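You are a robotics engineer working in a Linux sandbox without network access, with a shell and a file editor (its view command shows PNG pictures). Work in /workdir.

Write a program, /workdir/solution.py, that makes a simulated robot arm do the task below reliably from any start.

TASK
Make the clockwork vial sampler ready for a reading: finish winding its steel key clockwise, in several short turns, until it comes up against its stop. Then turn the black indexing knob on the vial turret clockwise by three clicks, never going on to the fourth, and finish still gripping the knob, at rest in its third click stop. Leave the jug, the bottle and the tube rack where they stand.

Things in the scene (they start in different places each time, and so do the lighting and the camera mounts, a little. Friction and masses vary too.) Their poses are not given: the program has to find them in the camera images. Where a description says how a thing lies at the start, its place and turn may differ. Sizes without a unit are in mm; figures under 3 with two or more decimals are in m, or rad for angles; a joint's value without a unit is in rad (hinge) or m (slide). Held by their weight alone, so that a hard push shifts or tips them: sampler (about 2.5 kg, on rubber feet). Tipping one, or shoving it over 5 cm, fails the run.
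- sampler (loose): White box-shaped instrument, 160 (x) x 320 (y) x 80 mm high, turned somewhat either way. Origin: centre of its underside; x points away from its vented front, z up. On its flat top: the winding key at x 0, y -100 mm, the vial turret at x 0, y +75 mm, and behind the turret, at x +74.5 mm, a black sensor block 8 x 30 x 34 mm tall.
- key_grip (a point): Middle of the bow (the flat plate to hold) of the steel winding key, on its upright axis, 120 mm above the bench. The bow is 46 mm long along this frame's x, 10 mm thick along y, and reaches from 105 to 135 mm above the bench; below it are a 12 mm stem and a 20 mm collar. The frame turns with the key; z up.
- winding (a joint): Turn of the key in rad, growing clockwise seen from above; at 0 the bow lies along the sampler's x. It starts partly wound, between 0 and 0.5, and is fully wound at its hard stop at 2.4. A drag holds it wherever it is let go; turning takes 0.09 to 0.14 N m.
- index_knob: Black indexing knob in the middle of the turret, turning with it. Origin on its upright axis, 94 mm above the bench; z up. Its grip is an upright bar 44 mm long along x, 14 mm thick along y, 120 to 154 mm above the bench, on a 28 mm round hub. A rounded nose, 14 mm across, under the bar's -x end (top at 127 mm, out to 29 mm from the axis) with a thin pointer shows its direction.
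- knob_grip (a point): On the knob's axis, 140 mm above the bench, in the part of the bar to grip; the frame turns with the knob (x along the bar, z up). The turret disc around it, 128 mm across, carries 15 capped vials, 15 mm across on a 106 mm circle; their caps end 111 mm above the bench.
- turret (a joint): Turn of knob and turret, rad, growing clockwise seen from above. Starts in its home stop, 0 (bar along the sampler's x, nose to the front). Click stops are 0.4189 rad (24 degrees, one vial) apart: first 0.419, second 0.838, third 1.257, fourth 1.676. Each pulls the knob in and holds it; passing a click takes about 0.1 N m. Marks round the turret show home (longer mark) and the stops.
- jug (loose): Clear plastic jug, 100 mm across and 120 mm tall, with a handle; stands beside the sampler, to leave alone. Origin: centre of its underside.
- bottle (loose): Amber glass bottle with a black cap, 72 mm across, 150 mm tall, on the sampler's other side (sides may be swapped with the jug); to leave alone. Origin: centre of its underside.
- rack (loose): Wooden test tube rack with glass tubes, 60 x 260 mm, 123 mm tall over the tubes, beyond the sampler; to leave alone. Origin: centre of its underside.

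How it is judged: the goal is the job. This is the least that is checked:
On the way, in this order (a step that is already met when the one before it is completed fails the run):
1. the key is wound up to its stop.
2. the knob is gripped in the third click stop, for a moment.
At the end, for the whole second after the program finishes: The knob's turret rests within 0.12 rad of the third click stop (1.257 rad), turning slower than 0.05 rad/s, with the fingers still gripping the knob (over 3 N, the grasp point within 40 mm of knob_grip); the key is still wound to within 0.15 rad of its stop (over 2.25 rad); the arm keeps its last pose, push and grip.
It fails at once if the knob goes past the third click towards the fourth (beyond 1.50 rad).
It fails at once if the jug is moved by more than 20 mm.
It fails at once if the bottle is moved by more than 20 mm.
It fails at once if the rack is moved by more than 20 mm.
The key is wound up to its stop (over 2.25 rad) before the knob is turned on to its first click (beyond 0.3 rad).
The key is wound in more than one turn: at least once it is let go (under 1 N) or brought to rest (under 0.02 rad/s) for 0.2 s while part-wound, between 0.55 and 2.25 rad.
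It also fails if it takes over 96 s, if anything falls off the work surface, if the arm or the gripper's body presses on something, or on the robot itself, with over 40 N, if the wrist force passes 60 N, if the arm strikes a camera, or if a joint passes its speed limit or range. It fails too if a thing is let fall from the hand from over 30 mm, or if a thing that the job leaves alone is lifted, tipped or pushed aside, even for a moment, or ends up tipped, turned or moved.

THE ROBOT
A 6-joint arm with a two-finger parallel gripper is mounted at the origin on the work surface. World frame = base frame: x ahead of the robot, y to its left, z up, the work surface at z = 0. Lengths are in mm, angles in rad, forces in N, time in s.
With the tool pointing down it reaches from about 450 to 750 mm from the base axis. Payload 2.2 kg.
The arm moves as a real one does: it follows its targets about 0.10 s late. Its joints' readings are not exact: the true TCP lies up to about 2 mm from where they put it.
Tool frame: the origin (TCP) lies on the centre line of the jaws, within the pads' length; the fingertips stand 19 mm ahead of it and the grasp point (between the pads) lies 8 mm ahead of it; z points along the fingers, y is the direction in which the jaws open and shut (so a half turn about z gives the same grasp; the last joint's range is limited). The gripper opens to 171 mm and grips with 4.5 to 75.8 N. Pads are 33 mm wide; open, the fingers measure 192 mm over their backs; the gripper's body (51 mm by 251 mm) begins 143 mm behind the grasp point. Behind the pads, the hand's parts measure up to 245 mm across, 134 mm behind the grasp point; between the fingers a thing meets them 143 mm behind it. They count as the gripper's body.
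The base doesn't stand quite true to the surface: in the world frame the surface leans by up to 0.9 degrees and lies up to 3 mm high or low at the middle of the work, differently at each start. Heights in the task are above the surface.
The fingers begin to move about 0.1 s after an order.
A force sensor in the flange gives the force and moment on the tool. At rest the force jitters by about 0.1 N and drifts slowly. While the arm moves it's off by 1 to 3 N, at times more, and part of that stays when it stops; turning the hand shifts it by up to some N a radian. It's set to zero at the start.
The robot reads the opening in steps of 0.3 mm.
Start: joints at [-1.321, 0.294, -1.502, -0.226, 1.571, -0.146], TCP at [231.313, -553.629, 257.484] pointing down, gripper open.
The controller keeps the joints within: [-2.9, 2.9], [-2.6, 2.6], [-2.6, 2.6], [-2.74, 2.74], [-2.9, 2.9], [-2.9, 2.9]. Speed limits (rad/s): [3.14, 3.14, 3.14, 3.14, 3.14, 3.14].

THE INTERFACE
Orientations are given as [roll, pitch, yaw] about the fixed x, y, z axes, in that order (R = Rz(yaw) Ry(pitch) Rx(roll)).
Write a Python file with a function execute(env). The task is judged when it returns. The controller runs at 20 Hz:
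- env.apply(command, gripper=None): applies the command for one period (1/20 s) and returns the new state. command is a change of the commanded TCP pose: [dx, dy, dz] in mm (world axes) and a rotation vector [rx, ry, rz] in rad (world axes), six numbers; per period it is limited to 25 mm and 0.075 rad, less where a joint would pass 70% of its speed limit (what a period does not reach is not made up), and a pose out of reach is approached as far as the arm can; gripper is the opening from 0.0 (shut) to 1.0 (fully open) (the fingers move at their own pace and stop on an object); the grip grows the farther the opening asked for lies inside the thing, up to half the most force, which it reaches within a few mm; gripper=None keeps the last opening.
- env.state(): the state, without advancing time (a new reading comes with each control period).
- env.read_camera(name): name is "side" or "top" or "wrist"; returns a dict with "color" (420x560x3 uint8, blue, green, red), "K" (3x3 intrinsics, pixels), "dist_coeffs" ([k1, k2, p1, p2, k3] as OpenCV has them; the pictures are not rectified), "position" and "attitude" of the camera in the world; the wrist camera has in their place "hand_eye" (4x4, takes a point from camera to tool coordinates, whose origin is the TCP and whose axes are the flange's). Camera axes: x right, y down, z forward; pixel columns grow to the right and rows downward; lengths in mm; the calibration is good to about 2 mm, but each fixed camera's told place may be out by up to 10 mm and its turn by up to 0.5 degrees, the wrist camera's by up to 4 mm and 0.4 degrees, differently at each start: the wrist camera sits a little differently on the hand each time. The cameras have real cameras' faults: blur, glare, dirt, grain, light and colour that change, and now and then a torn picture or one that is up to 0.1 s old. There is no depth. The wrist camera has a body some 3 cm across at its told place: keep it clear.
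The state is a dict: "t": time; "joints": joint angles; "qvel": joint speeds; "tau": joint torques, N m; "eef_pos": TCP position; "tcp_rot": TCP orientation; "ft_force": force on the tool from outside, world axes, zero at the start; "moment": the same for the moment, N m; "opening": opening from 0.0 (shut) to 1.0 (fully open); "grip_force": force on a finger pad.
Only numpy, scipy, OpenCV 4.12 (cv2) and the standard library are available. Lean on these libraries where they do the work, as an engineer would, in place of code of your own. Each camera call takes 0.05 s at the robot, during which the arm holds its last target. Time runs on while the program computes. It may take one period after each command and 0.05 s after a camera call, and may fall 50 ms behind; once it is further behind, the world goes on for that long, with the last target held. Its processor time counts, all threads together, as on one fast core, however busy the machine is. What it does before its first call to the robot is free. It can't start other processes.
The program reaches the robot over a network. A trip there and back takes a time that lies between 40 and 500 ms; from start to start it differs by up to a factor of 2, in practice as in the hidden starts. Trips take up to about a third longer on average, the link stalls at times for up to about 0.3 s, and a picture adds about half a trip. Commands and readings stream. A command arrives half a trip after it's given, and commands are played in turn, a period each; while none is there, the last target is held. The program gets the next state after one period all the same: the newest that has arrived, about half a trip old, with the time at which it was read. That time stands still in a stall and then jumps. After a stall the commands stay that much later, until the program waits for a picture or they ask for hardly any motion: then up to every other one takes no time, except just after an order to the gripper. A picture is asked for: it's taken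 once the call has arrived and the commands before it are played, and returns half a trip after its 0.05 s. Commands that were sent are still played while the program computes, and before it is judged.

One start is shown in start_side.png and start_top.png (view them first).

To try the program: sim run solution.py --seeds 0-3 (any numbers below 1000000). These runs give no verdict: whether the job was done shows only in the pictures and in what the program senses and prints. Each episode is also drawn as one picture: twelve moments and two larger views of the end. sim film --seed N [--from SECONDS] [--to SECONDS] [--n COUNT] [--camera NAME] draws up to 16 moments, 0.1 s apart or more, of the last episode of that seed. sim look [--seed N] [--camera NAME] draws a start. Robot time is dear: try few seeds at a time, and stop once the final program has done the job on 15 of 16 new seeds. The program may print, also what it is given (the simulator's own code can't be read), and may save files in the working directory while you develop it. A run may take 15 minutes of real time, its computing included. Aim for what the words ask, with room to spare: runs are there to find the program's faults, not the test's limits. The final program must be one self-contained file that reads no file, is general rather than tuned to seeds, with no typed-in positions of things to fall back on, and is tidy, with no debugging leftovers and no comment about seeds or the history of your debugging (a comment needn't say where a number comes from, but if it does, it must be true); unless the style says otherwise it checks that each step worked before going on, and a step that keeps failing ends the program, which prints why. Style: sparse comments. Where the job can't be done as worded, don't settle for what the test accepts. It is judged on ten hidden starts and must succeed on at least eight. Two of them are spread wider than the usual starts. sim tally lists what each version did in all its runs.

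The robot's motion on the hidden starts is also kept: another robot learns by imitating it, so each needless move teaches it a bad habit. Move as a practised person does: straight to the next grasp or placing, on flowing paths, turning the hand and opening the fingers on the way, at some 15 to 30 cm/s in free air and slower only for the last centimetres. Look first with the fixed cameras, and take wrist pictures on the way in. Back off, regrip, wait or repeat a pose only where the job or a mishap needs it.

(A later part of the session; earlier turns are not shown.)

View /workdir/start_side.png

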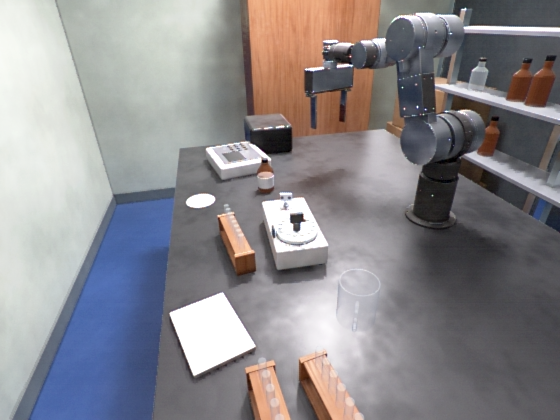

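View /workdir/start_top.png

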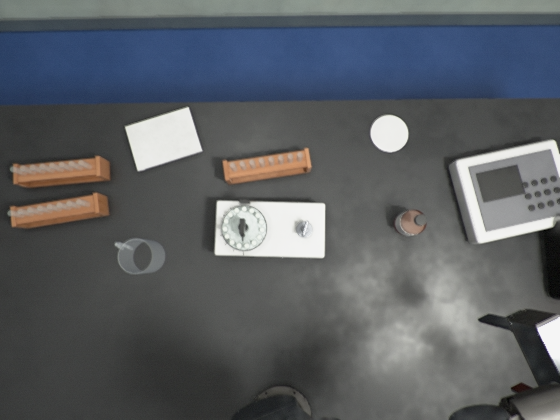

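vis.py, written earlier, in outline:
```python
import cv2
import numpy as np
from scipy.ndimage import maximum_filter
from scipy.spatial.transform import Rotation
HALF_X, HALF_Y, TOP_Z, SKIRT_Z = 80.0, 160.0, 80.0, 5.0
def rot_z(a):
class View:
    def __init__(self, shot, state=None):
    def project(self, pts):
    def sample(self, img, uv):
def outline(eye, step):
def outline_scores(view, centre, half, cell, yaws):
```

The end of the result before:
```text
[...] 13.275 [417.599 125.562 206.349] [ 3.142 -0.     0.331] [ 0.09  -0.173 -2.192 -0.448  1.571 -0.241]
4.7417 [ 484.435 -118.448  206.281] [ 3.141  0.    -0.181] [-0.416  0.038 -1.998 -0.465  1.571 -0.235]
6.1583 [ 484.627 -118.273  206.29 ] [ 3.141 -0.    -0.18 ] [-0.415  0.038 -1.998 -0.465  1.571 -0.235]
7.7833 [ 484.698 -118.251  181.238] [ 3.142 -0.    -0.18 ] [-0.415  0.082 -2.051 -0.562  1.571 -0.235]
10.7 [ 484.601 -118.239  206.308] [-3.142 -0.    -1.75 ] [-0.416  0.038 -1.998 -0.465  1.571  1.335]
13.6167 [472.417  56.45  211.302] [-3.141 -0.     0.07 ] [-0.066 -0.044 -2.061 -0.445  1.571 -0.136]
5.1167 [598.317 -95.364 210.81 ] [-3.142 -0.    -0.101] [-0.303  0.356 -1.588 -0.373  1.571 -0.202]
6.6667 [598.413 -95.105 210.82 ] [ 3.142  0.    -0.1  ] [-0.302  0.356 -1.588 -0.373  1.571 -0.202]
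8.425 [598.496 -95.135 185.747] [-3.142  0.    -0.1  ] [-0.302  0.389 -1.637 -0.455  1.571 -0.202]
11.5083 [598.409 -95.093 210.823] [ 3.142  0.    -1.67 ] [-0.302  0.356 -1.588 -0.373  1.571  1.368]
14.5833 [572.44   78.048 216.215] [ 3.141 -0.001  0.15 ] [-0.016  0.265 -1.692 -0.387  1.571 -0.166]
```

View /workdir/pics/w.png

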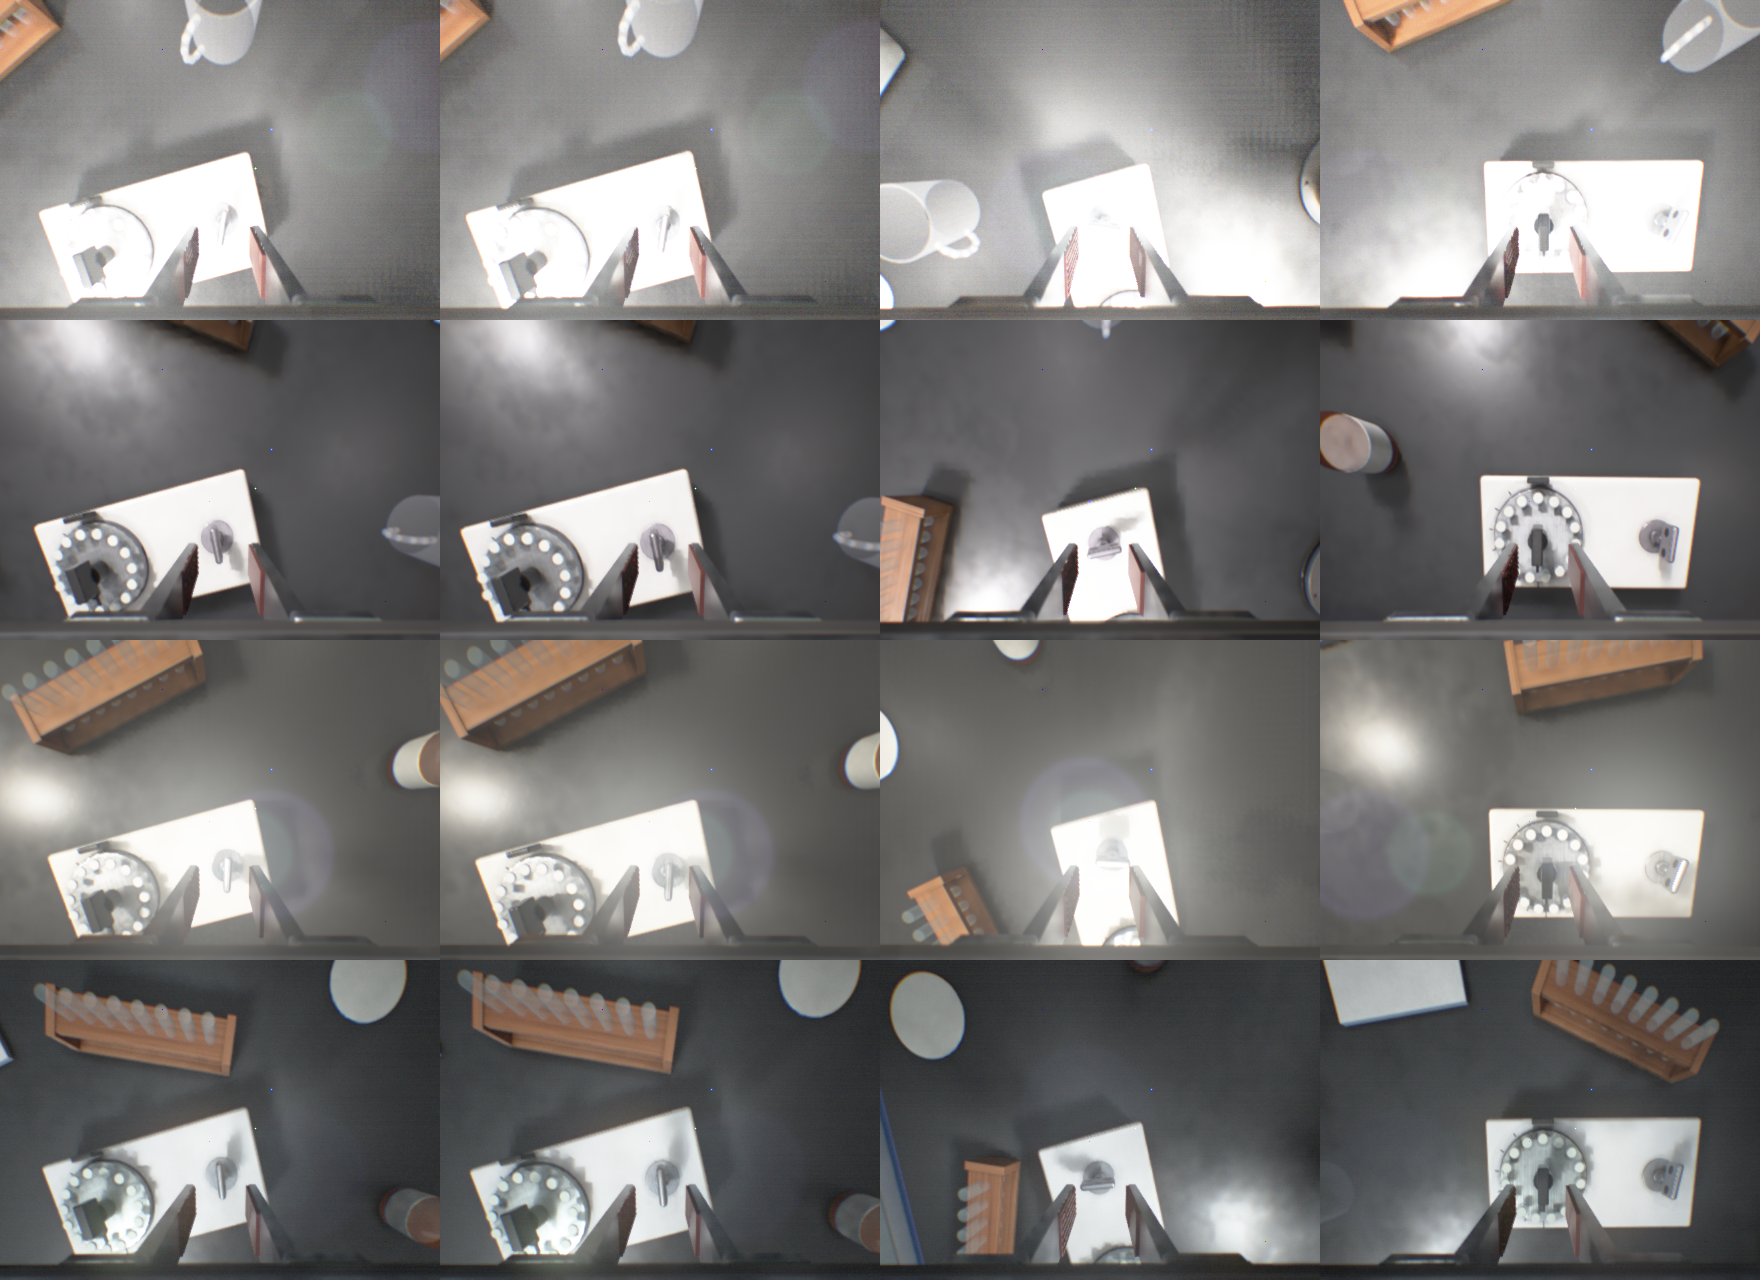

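```bash
cd /workdir; cat > t3.py <<'E'
import pickle,glob,cv2,numpy as np
from vis import *
D=[pickle.load(open(f,'rb')) for f in sorted(glob.glob('data/e_*'))]
rows=[]
for d in D:
    r=[]
    for i in (1,4):
        c,s=d['shots'][i]; v=View(c,s)
        im=cv2.resize(c['color'][190:290,215:355],None,fx=6,fy=6,interpolation=cv2.INTER_CUBIC)
        T=Rotation.from_euler('xyz',s['tcp_rot']).as_matrix()
        h=s['opening']*171/2
        P=np.array([[x,y,z] for x in(-16.5,16.5) for y in (-h,h) for z in (19,-14)])@T.T+s['eef_pos']
        for u in v.project(P): cv2.circle(im,tuple(np.rint((u-[215,190]+.5)*6-.5).astype(int)),3,(0,255,0),-1)
        r.append(im)
    rows.append(np.hstack(r))
cv2.imwrite('pics/w.png',np.vstack(rows))
E
python3 t3.py
```

View /workdir/pics/w.png

View /workdir/pics/film_18_0.png

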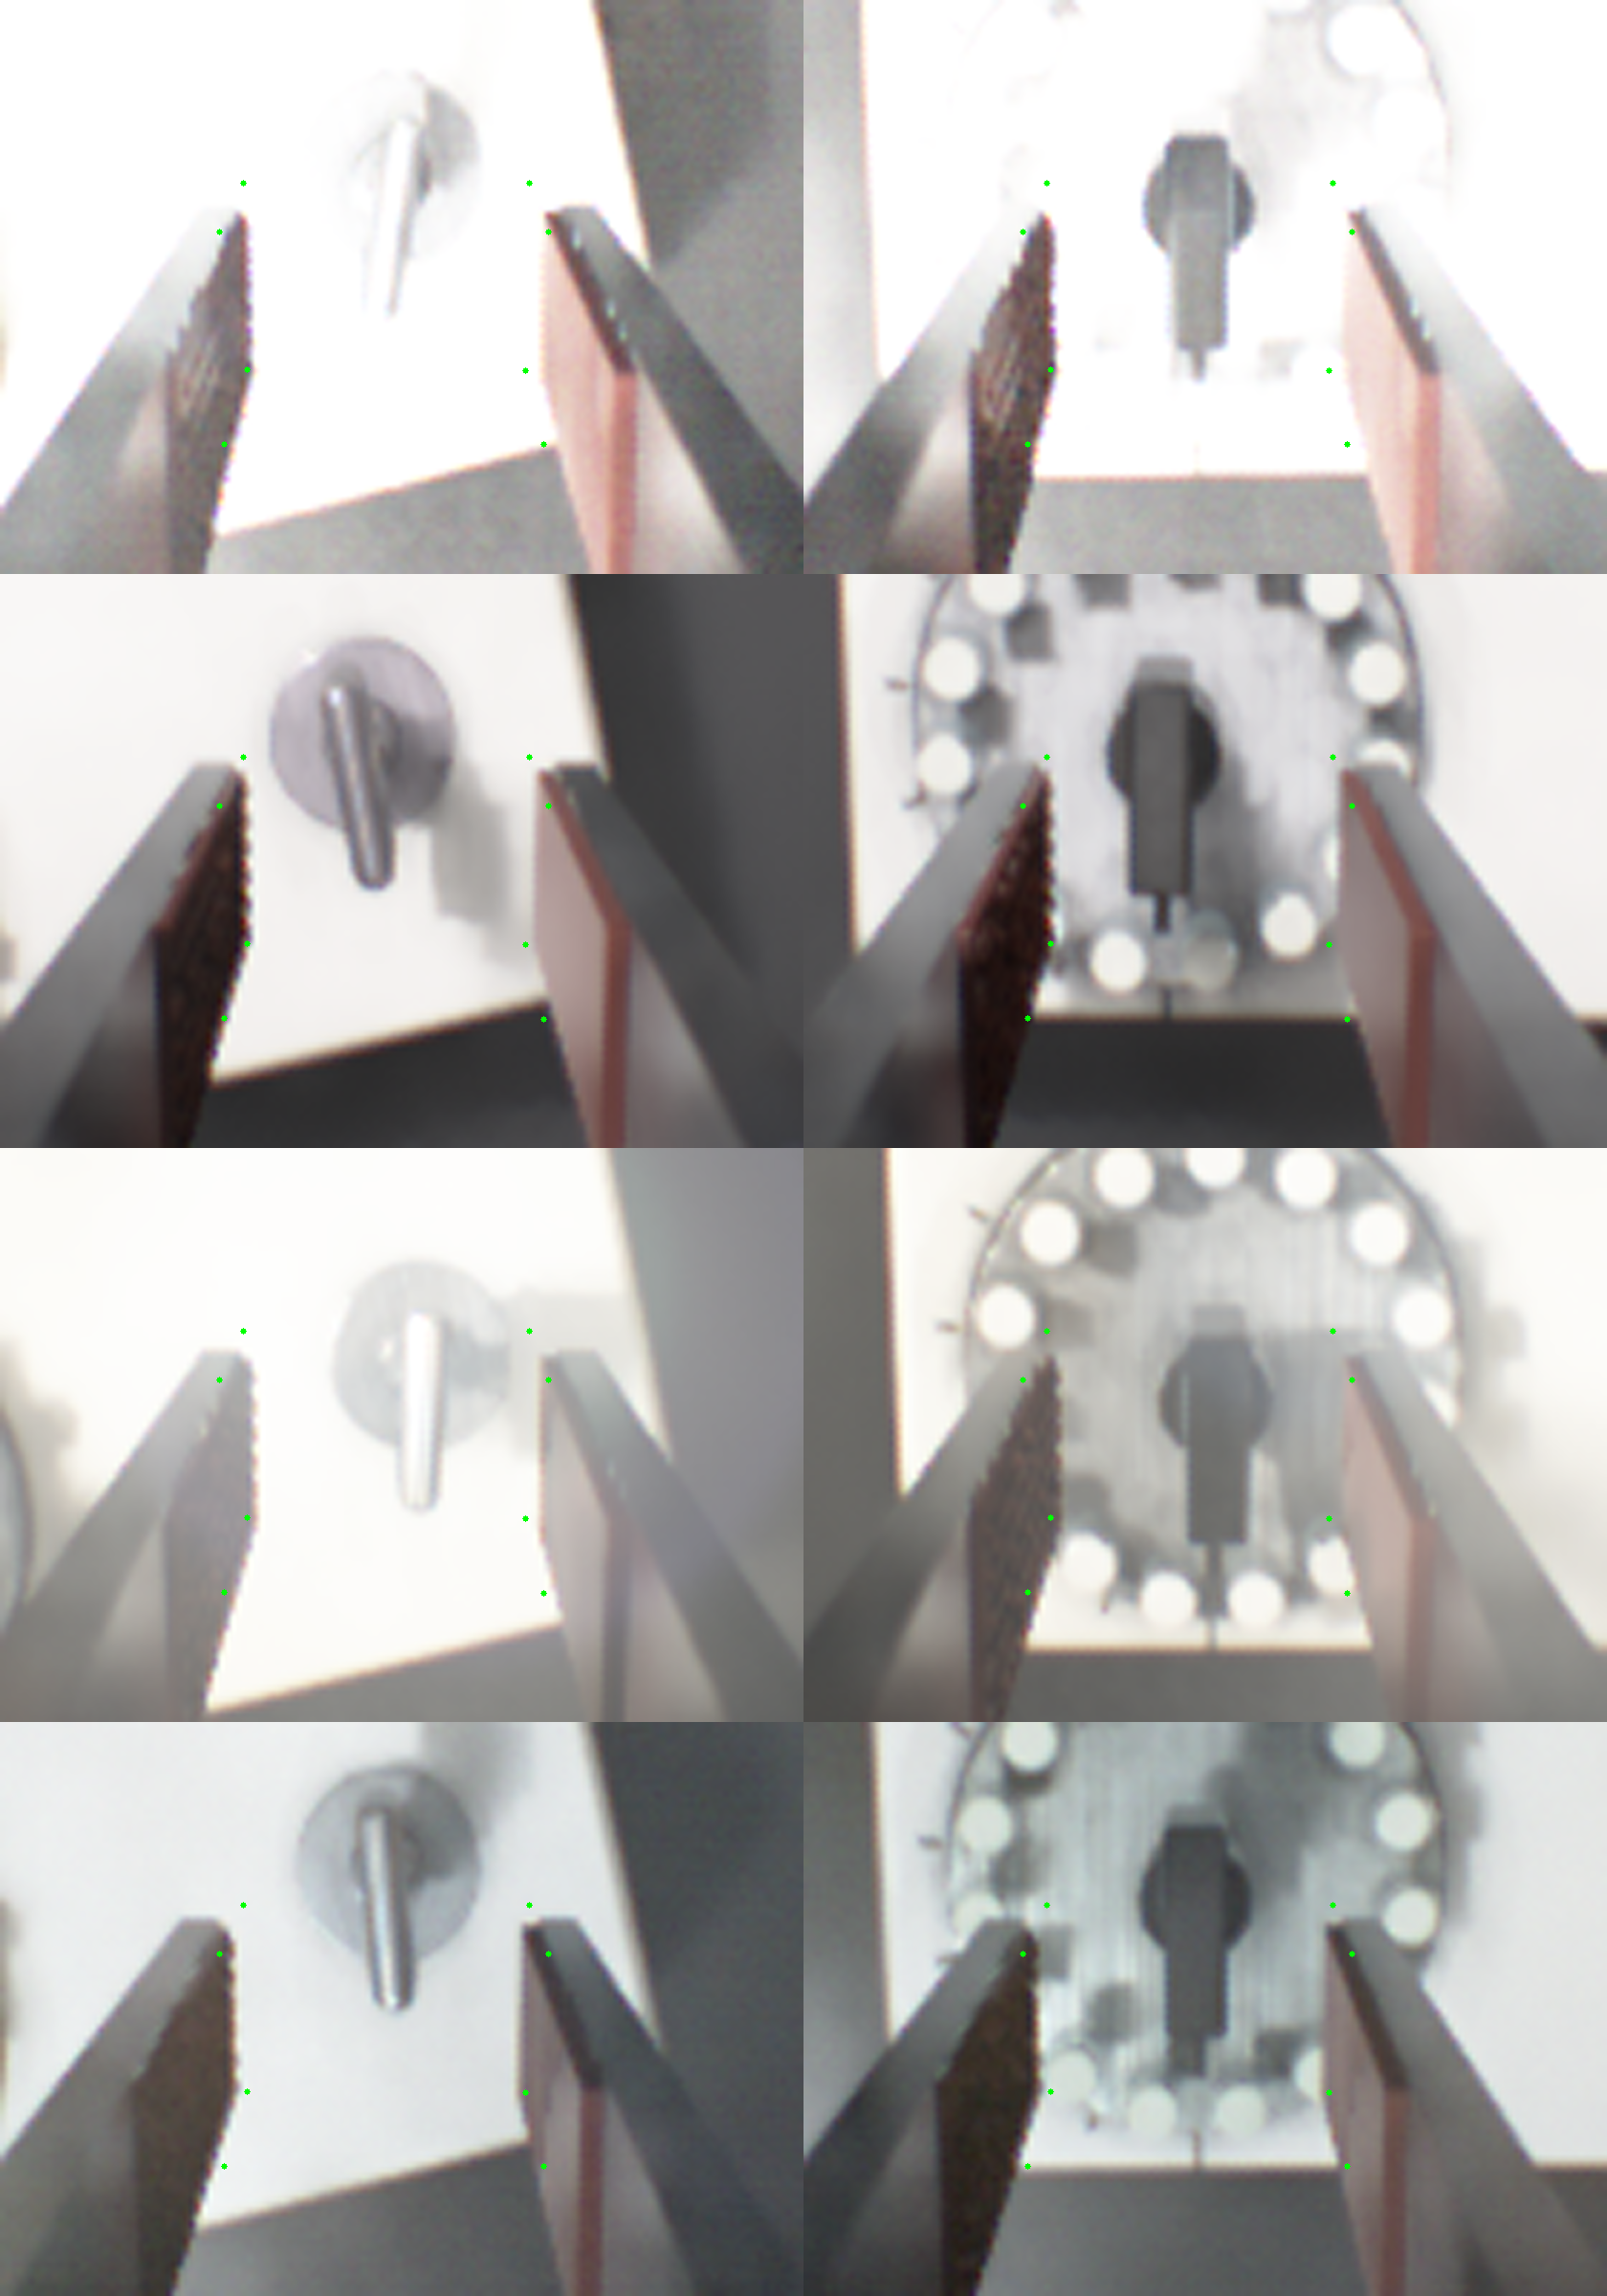

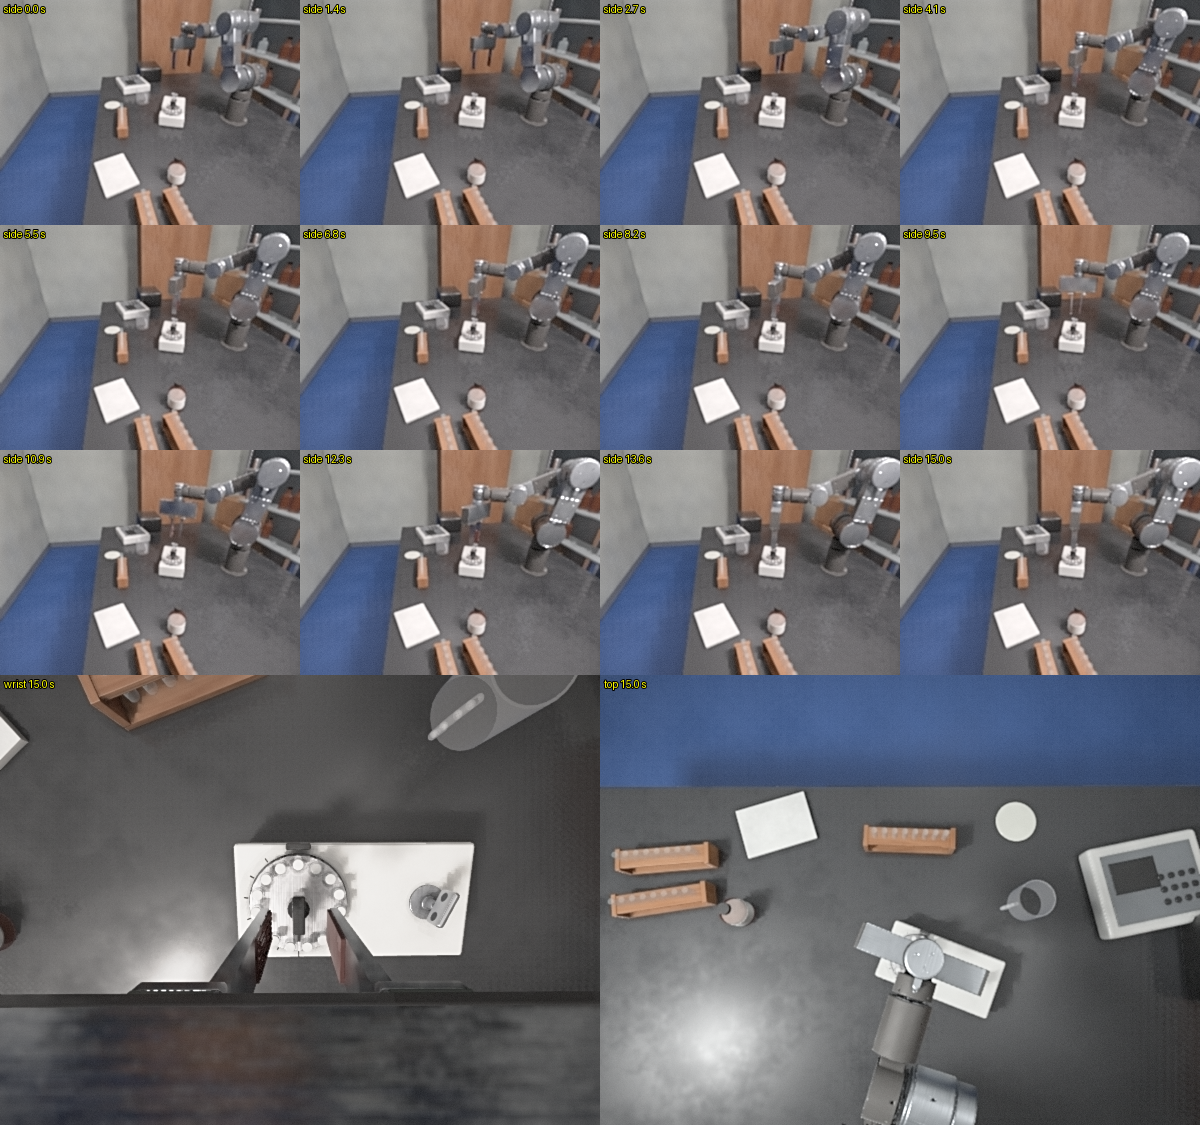

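```bash
cd /workdir; sed -i '/print(np.round(poses/d' vis.py; cat >> vis.py <<'E'

from scipy.optimize import least_squares

def find_edges(view, img, pts, normals, reach):
    """Strongest bright-to-dark step along each normal: its pixel, the pixel normal and its strength."""
    uv = view.project(pts)
    along = view.project(pts + np.cross([0, 0, 1.0], normals)) - uv
    n = along[:, ::-1] * [1, -1]
    n *= np.sign(np.sum(n * (view.project(pts + normals) - uv), axis=1))[:, None]
    n /= np.linalg.norm(n, axis=1)[:, None]
    s = np.arange(-reach, reach + 0.01, 0.25)
    drop = -np.gradient(view.sample(img, uv[:, None] + s[:, None] * n[:, None]), 0.25, axis=1)
    drop = cv2.GaussianBlur(drop, (0, 0), sigmaX=2.5, sigmaY=0.01)
    best = drop.argmax(axis=1)
    strength = np.where((best > 0) & (best < len(s) - 1), drop.max(axis=1), 0)
    return uv + s[best, None] * n, n, strength

def hidden_by_hand(view, uv, state):
    T=Rotation.from_euler('xyz',state['tcp_rot']).as_matrix()
    mask=np.zeros(view.grey.shape,np.uint8)
    h=state['opening']*171/2
    for sg in (-1,1):
        P=np.array([[x,sg*y,z] for x in(-17,17) for y in (h-3,h+13) for z in (21,-135)])
        cv2.fillConvexPoly(mask,cv2.convexHull(view.project(P@T.T+state['eef_pos']).astype(np.int32)),1)
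    row=int(view.project(np.array([33,0,-135.])@T.T+state['eef_pos'])[1])
    mask[row:]=1
    mask[:,:3]=mask[:,-3:]=mask[:3]=1
    return view.sample(mask,uv[None])[0]>0, mask

def fit_housing(view, state, guess, sig_z=3.0):
    yaws = guess[2] + np.radians(np.arange(-6, 6.1, 1.5))
    scores, ticks = outline_scores(view, guess[:2], 36, 3, yaws)
    k, i, j = np.unravel_index(scores.argmax(), scores.shape)
    pose = np.array([guess[0] + ticks[i], guess[1] + ticks[j], yaws[k], 0.0, 0.0])
    img = cv2.GaussianBlur(view.grey, (0, 0), 0.7)
    pts, normals = outline((view.p - [*pose[:2], 0]) @ rot_z(pose[2]), 4)
    place = lambda q, p: p @ rot_z(q[2]).T + [q[0], q[1], q[3]]
    for reach in (6, 3):
        uv, n, strength = find_edges(view, img, place(pose, pts), normals @ rot_z(pose[2]).T, reach)
        ok = (strength > 4) & ~hidden_by_hand(view, uv, state)[0] & (pts[:,2]==TOP_Z)
        def misfit(q):
            d = np.sum((view.project(place(q, pts[ok])) - uv[ok]) * n[ok], axis=1) + q[4]
            return np.r_[d, q[3] / sig_z, q[4]/1]
        fit = least_squares(misfit, pose, loss="cauchy", f_scale=0.5, x_scale=[1, 1, 0.01, 1, 1])
        pose = fit.x
    return pose, uv[ok], fit.fun[:-2], scores.max()
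E
cat > t4.py <<'E'
import pickle,glob,cv2,numpy as np,time
from vis import *
np.set_printoptions(precision=3,suppress=True,linewidth=200)
D=[pickle.load(open(f,'rb')) for f in sorted(glob.glob('data/e_*'))]
rows=[]
for d in D:
    r=[];print(d['pose'])
    for c,s in d['shots']:
        v=View(c,s);t=time.process_time()
        p,uv,res,sc=fit_housing(v,s,d['pose'])
        key=p[:2]+(rot_z(p[2])@[0,-100,0])[:2]
        print('  ',p,key,len(uv),(abs(res)<.7).sum(),round(sc,2),round(time.process_time()-t,3))
        im=v.color.copy(); m=hidden_by_hand(v,uv,s)[1]; im[m>0,0]=255
        im=cv2.resize(im[130:330,80:440],None,fx=2,fy=2)
        for u,e in zip(uv,res): cv2.circle(im,tuple(np.rint((u-[80,130]+.5)*2-.5).astype(int)),1,(0,255,0) if abs(e)<.7 else (0,0,255),-1)
        r.append(im)
    rows.append(np.hstack([r[1],r[4]]))
cv2.imwrite('pics/w.png',np.vstack(rows))
E
python3 t4.py
```

View /workdir/pics/w.png

```text
[ 423.263 -114.      -0.378]
   [ 421.619 -114.825   -0.371    0.644    0.968] [ 385.373 -208.025] 120 118 0.63 0.032
   [ 421.208 -115.615   -0.372    0.545    1.021] [ 384.864 -208.777] 122 120 0.62 0.03
   [ 421.11  -115.586   -0.373    0.454    1.197] [ 384.706 -208.724] 118 114 0.59 0.031
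   [ -148.621 -1592.675    -0.37      0.723     0.154] [ -184.753 -1685.919] 52 52 0.33 0.036
   [ 422.112 -117.074   -0.371    0.164    0.138] [ 385.832 -210.261] 149 149 0.73 0.028
[441.722  56.278   0.332]
   [444.112  63.485   0.323  -1.555  -0.961] [475.882 -31.334] 136 133 0.64 0.027
   [443.762  62.309   0.319  -1.005  -1.051] [475.115 -32.649] 134 128 0.64 0.028
   [443.774  62.19    0.319  -0.841  -1.201] [475.178 -32.751] 126 122 0.62 0.029
   [  969.362 -1472.019     0.33      0.       -0.   ] [ 1001.746 -1566.63 ] 0 0 0.34 0.043
Traceback (most recent call last):
  File "/workdir/t4.py", line 13, in <module>
    im=v.color.copy(); m=hidden_by_hand(v,uv,s)[1]; im[m>0,0]=255
                         ~~~~~~~~~~~~~~^^^^^^^^
  File "/workdir/vis.py", line 111, in hidden_by_hand
    return view.sample(mask,uv[None])[0]>0, mask
           ~~~~~~~~~~~^^^^^^^^^^^^^^^
  File "/workdir/vis.py", line 33, in sample
    return cv2.remap(img, m, None, cv2.INTER_LINEAR, borderMode=cv2.BORDER_REPLICATE)
           ~~~~~~~~~^^^^^^^^^^^^^^^^^^^^^^^^^^^^^^^^^^^^^^^^^^^^^^^^^^^^^^^^^^^^^^^^^
cv2.error: OpenCV(4.12.0) /io/opencv/modules/imgproc/src/imgwarp.cpp:1703: error: (-215:Assertion failed) !_map1.empty() in function 'remap'
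```

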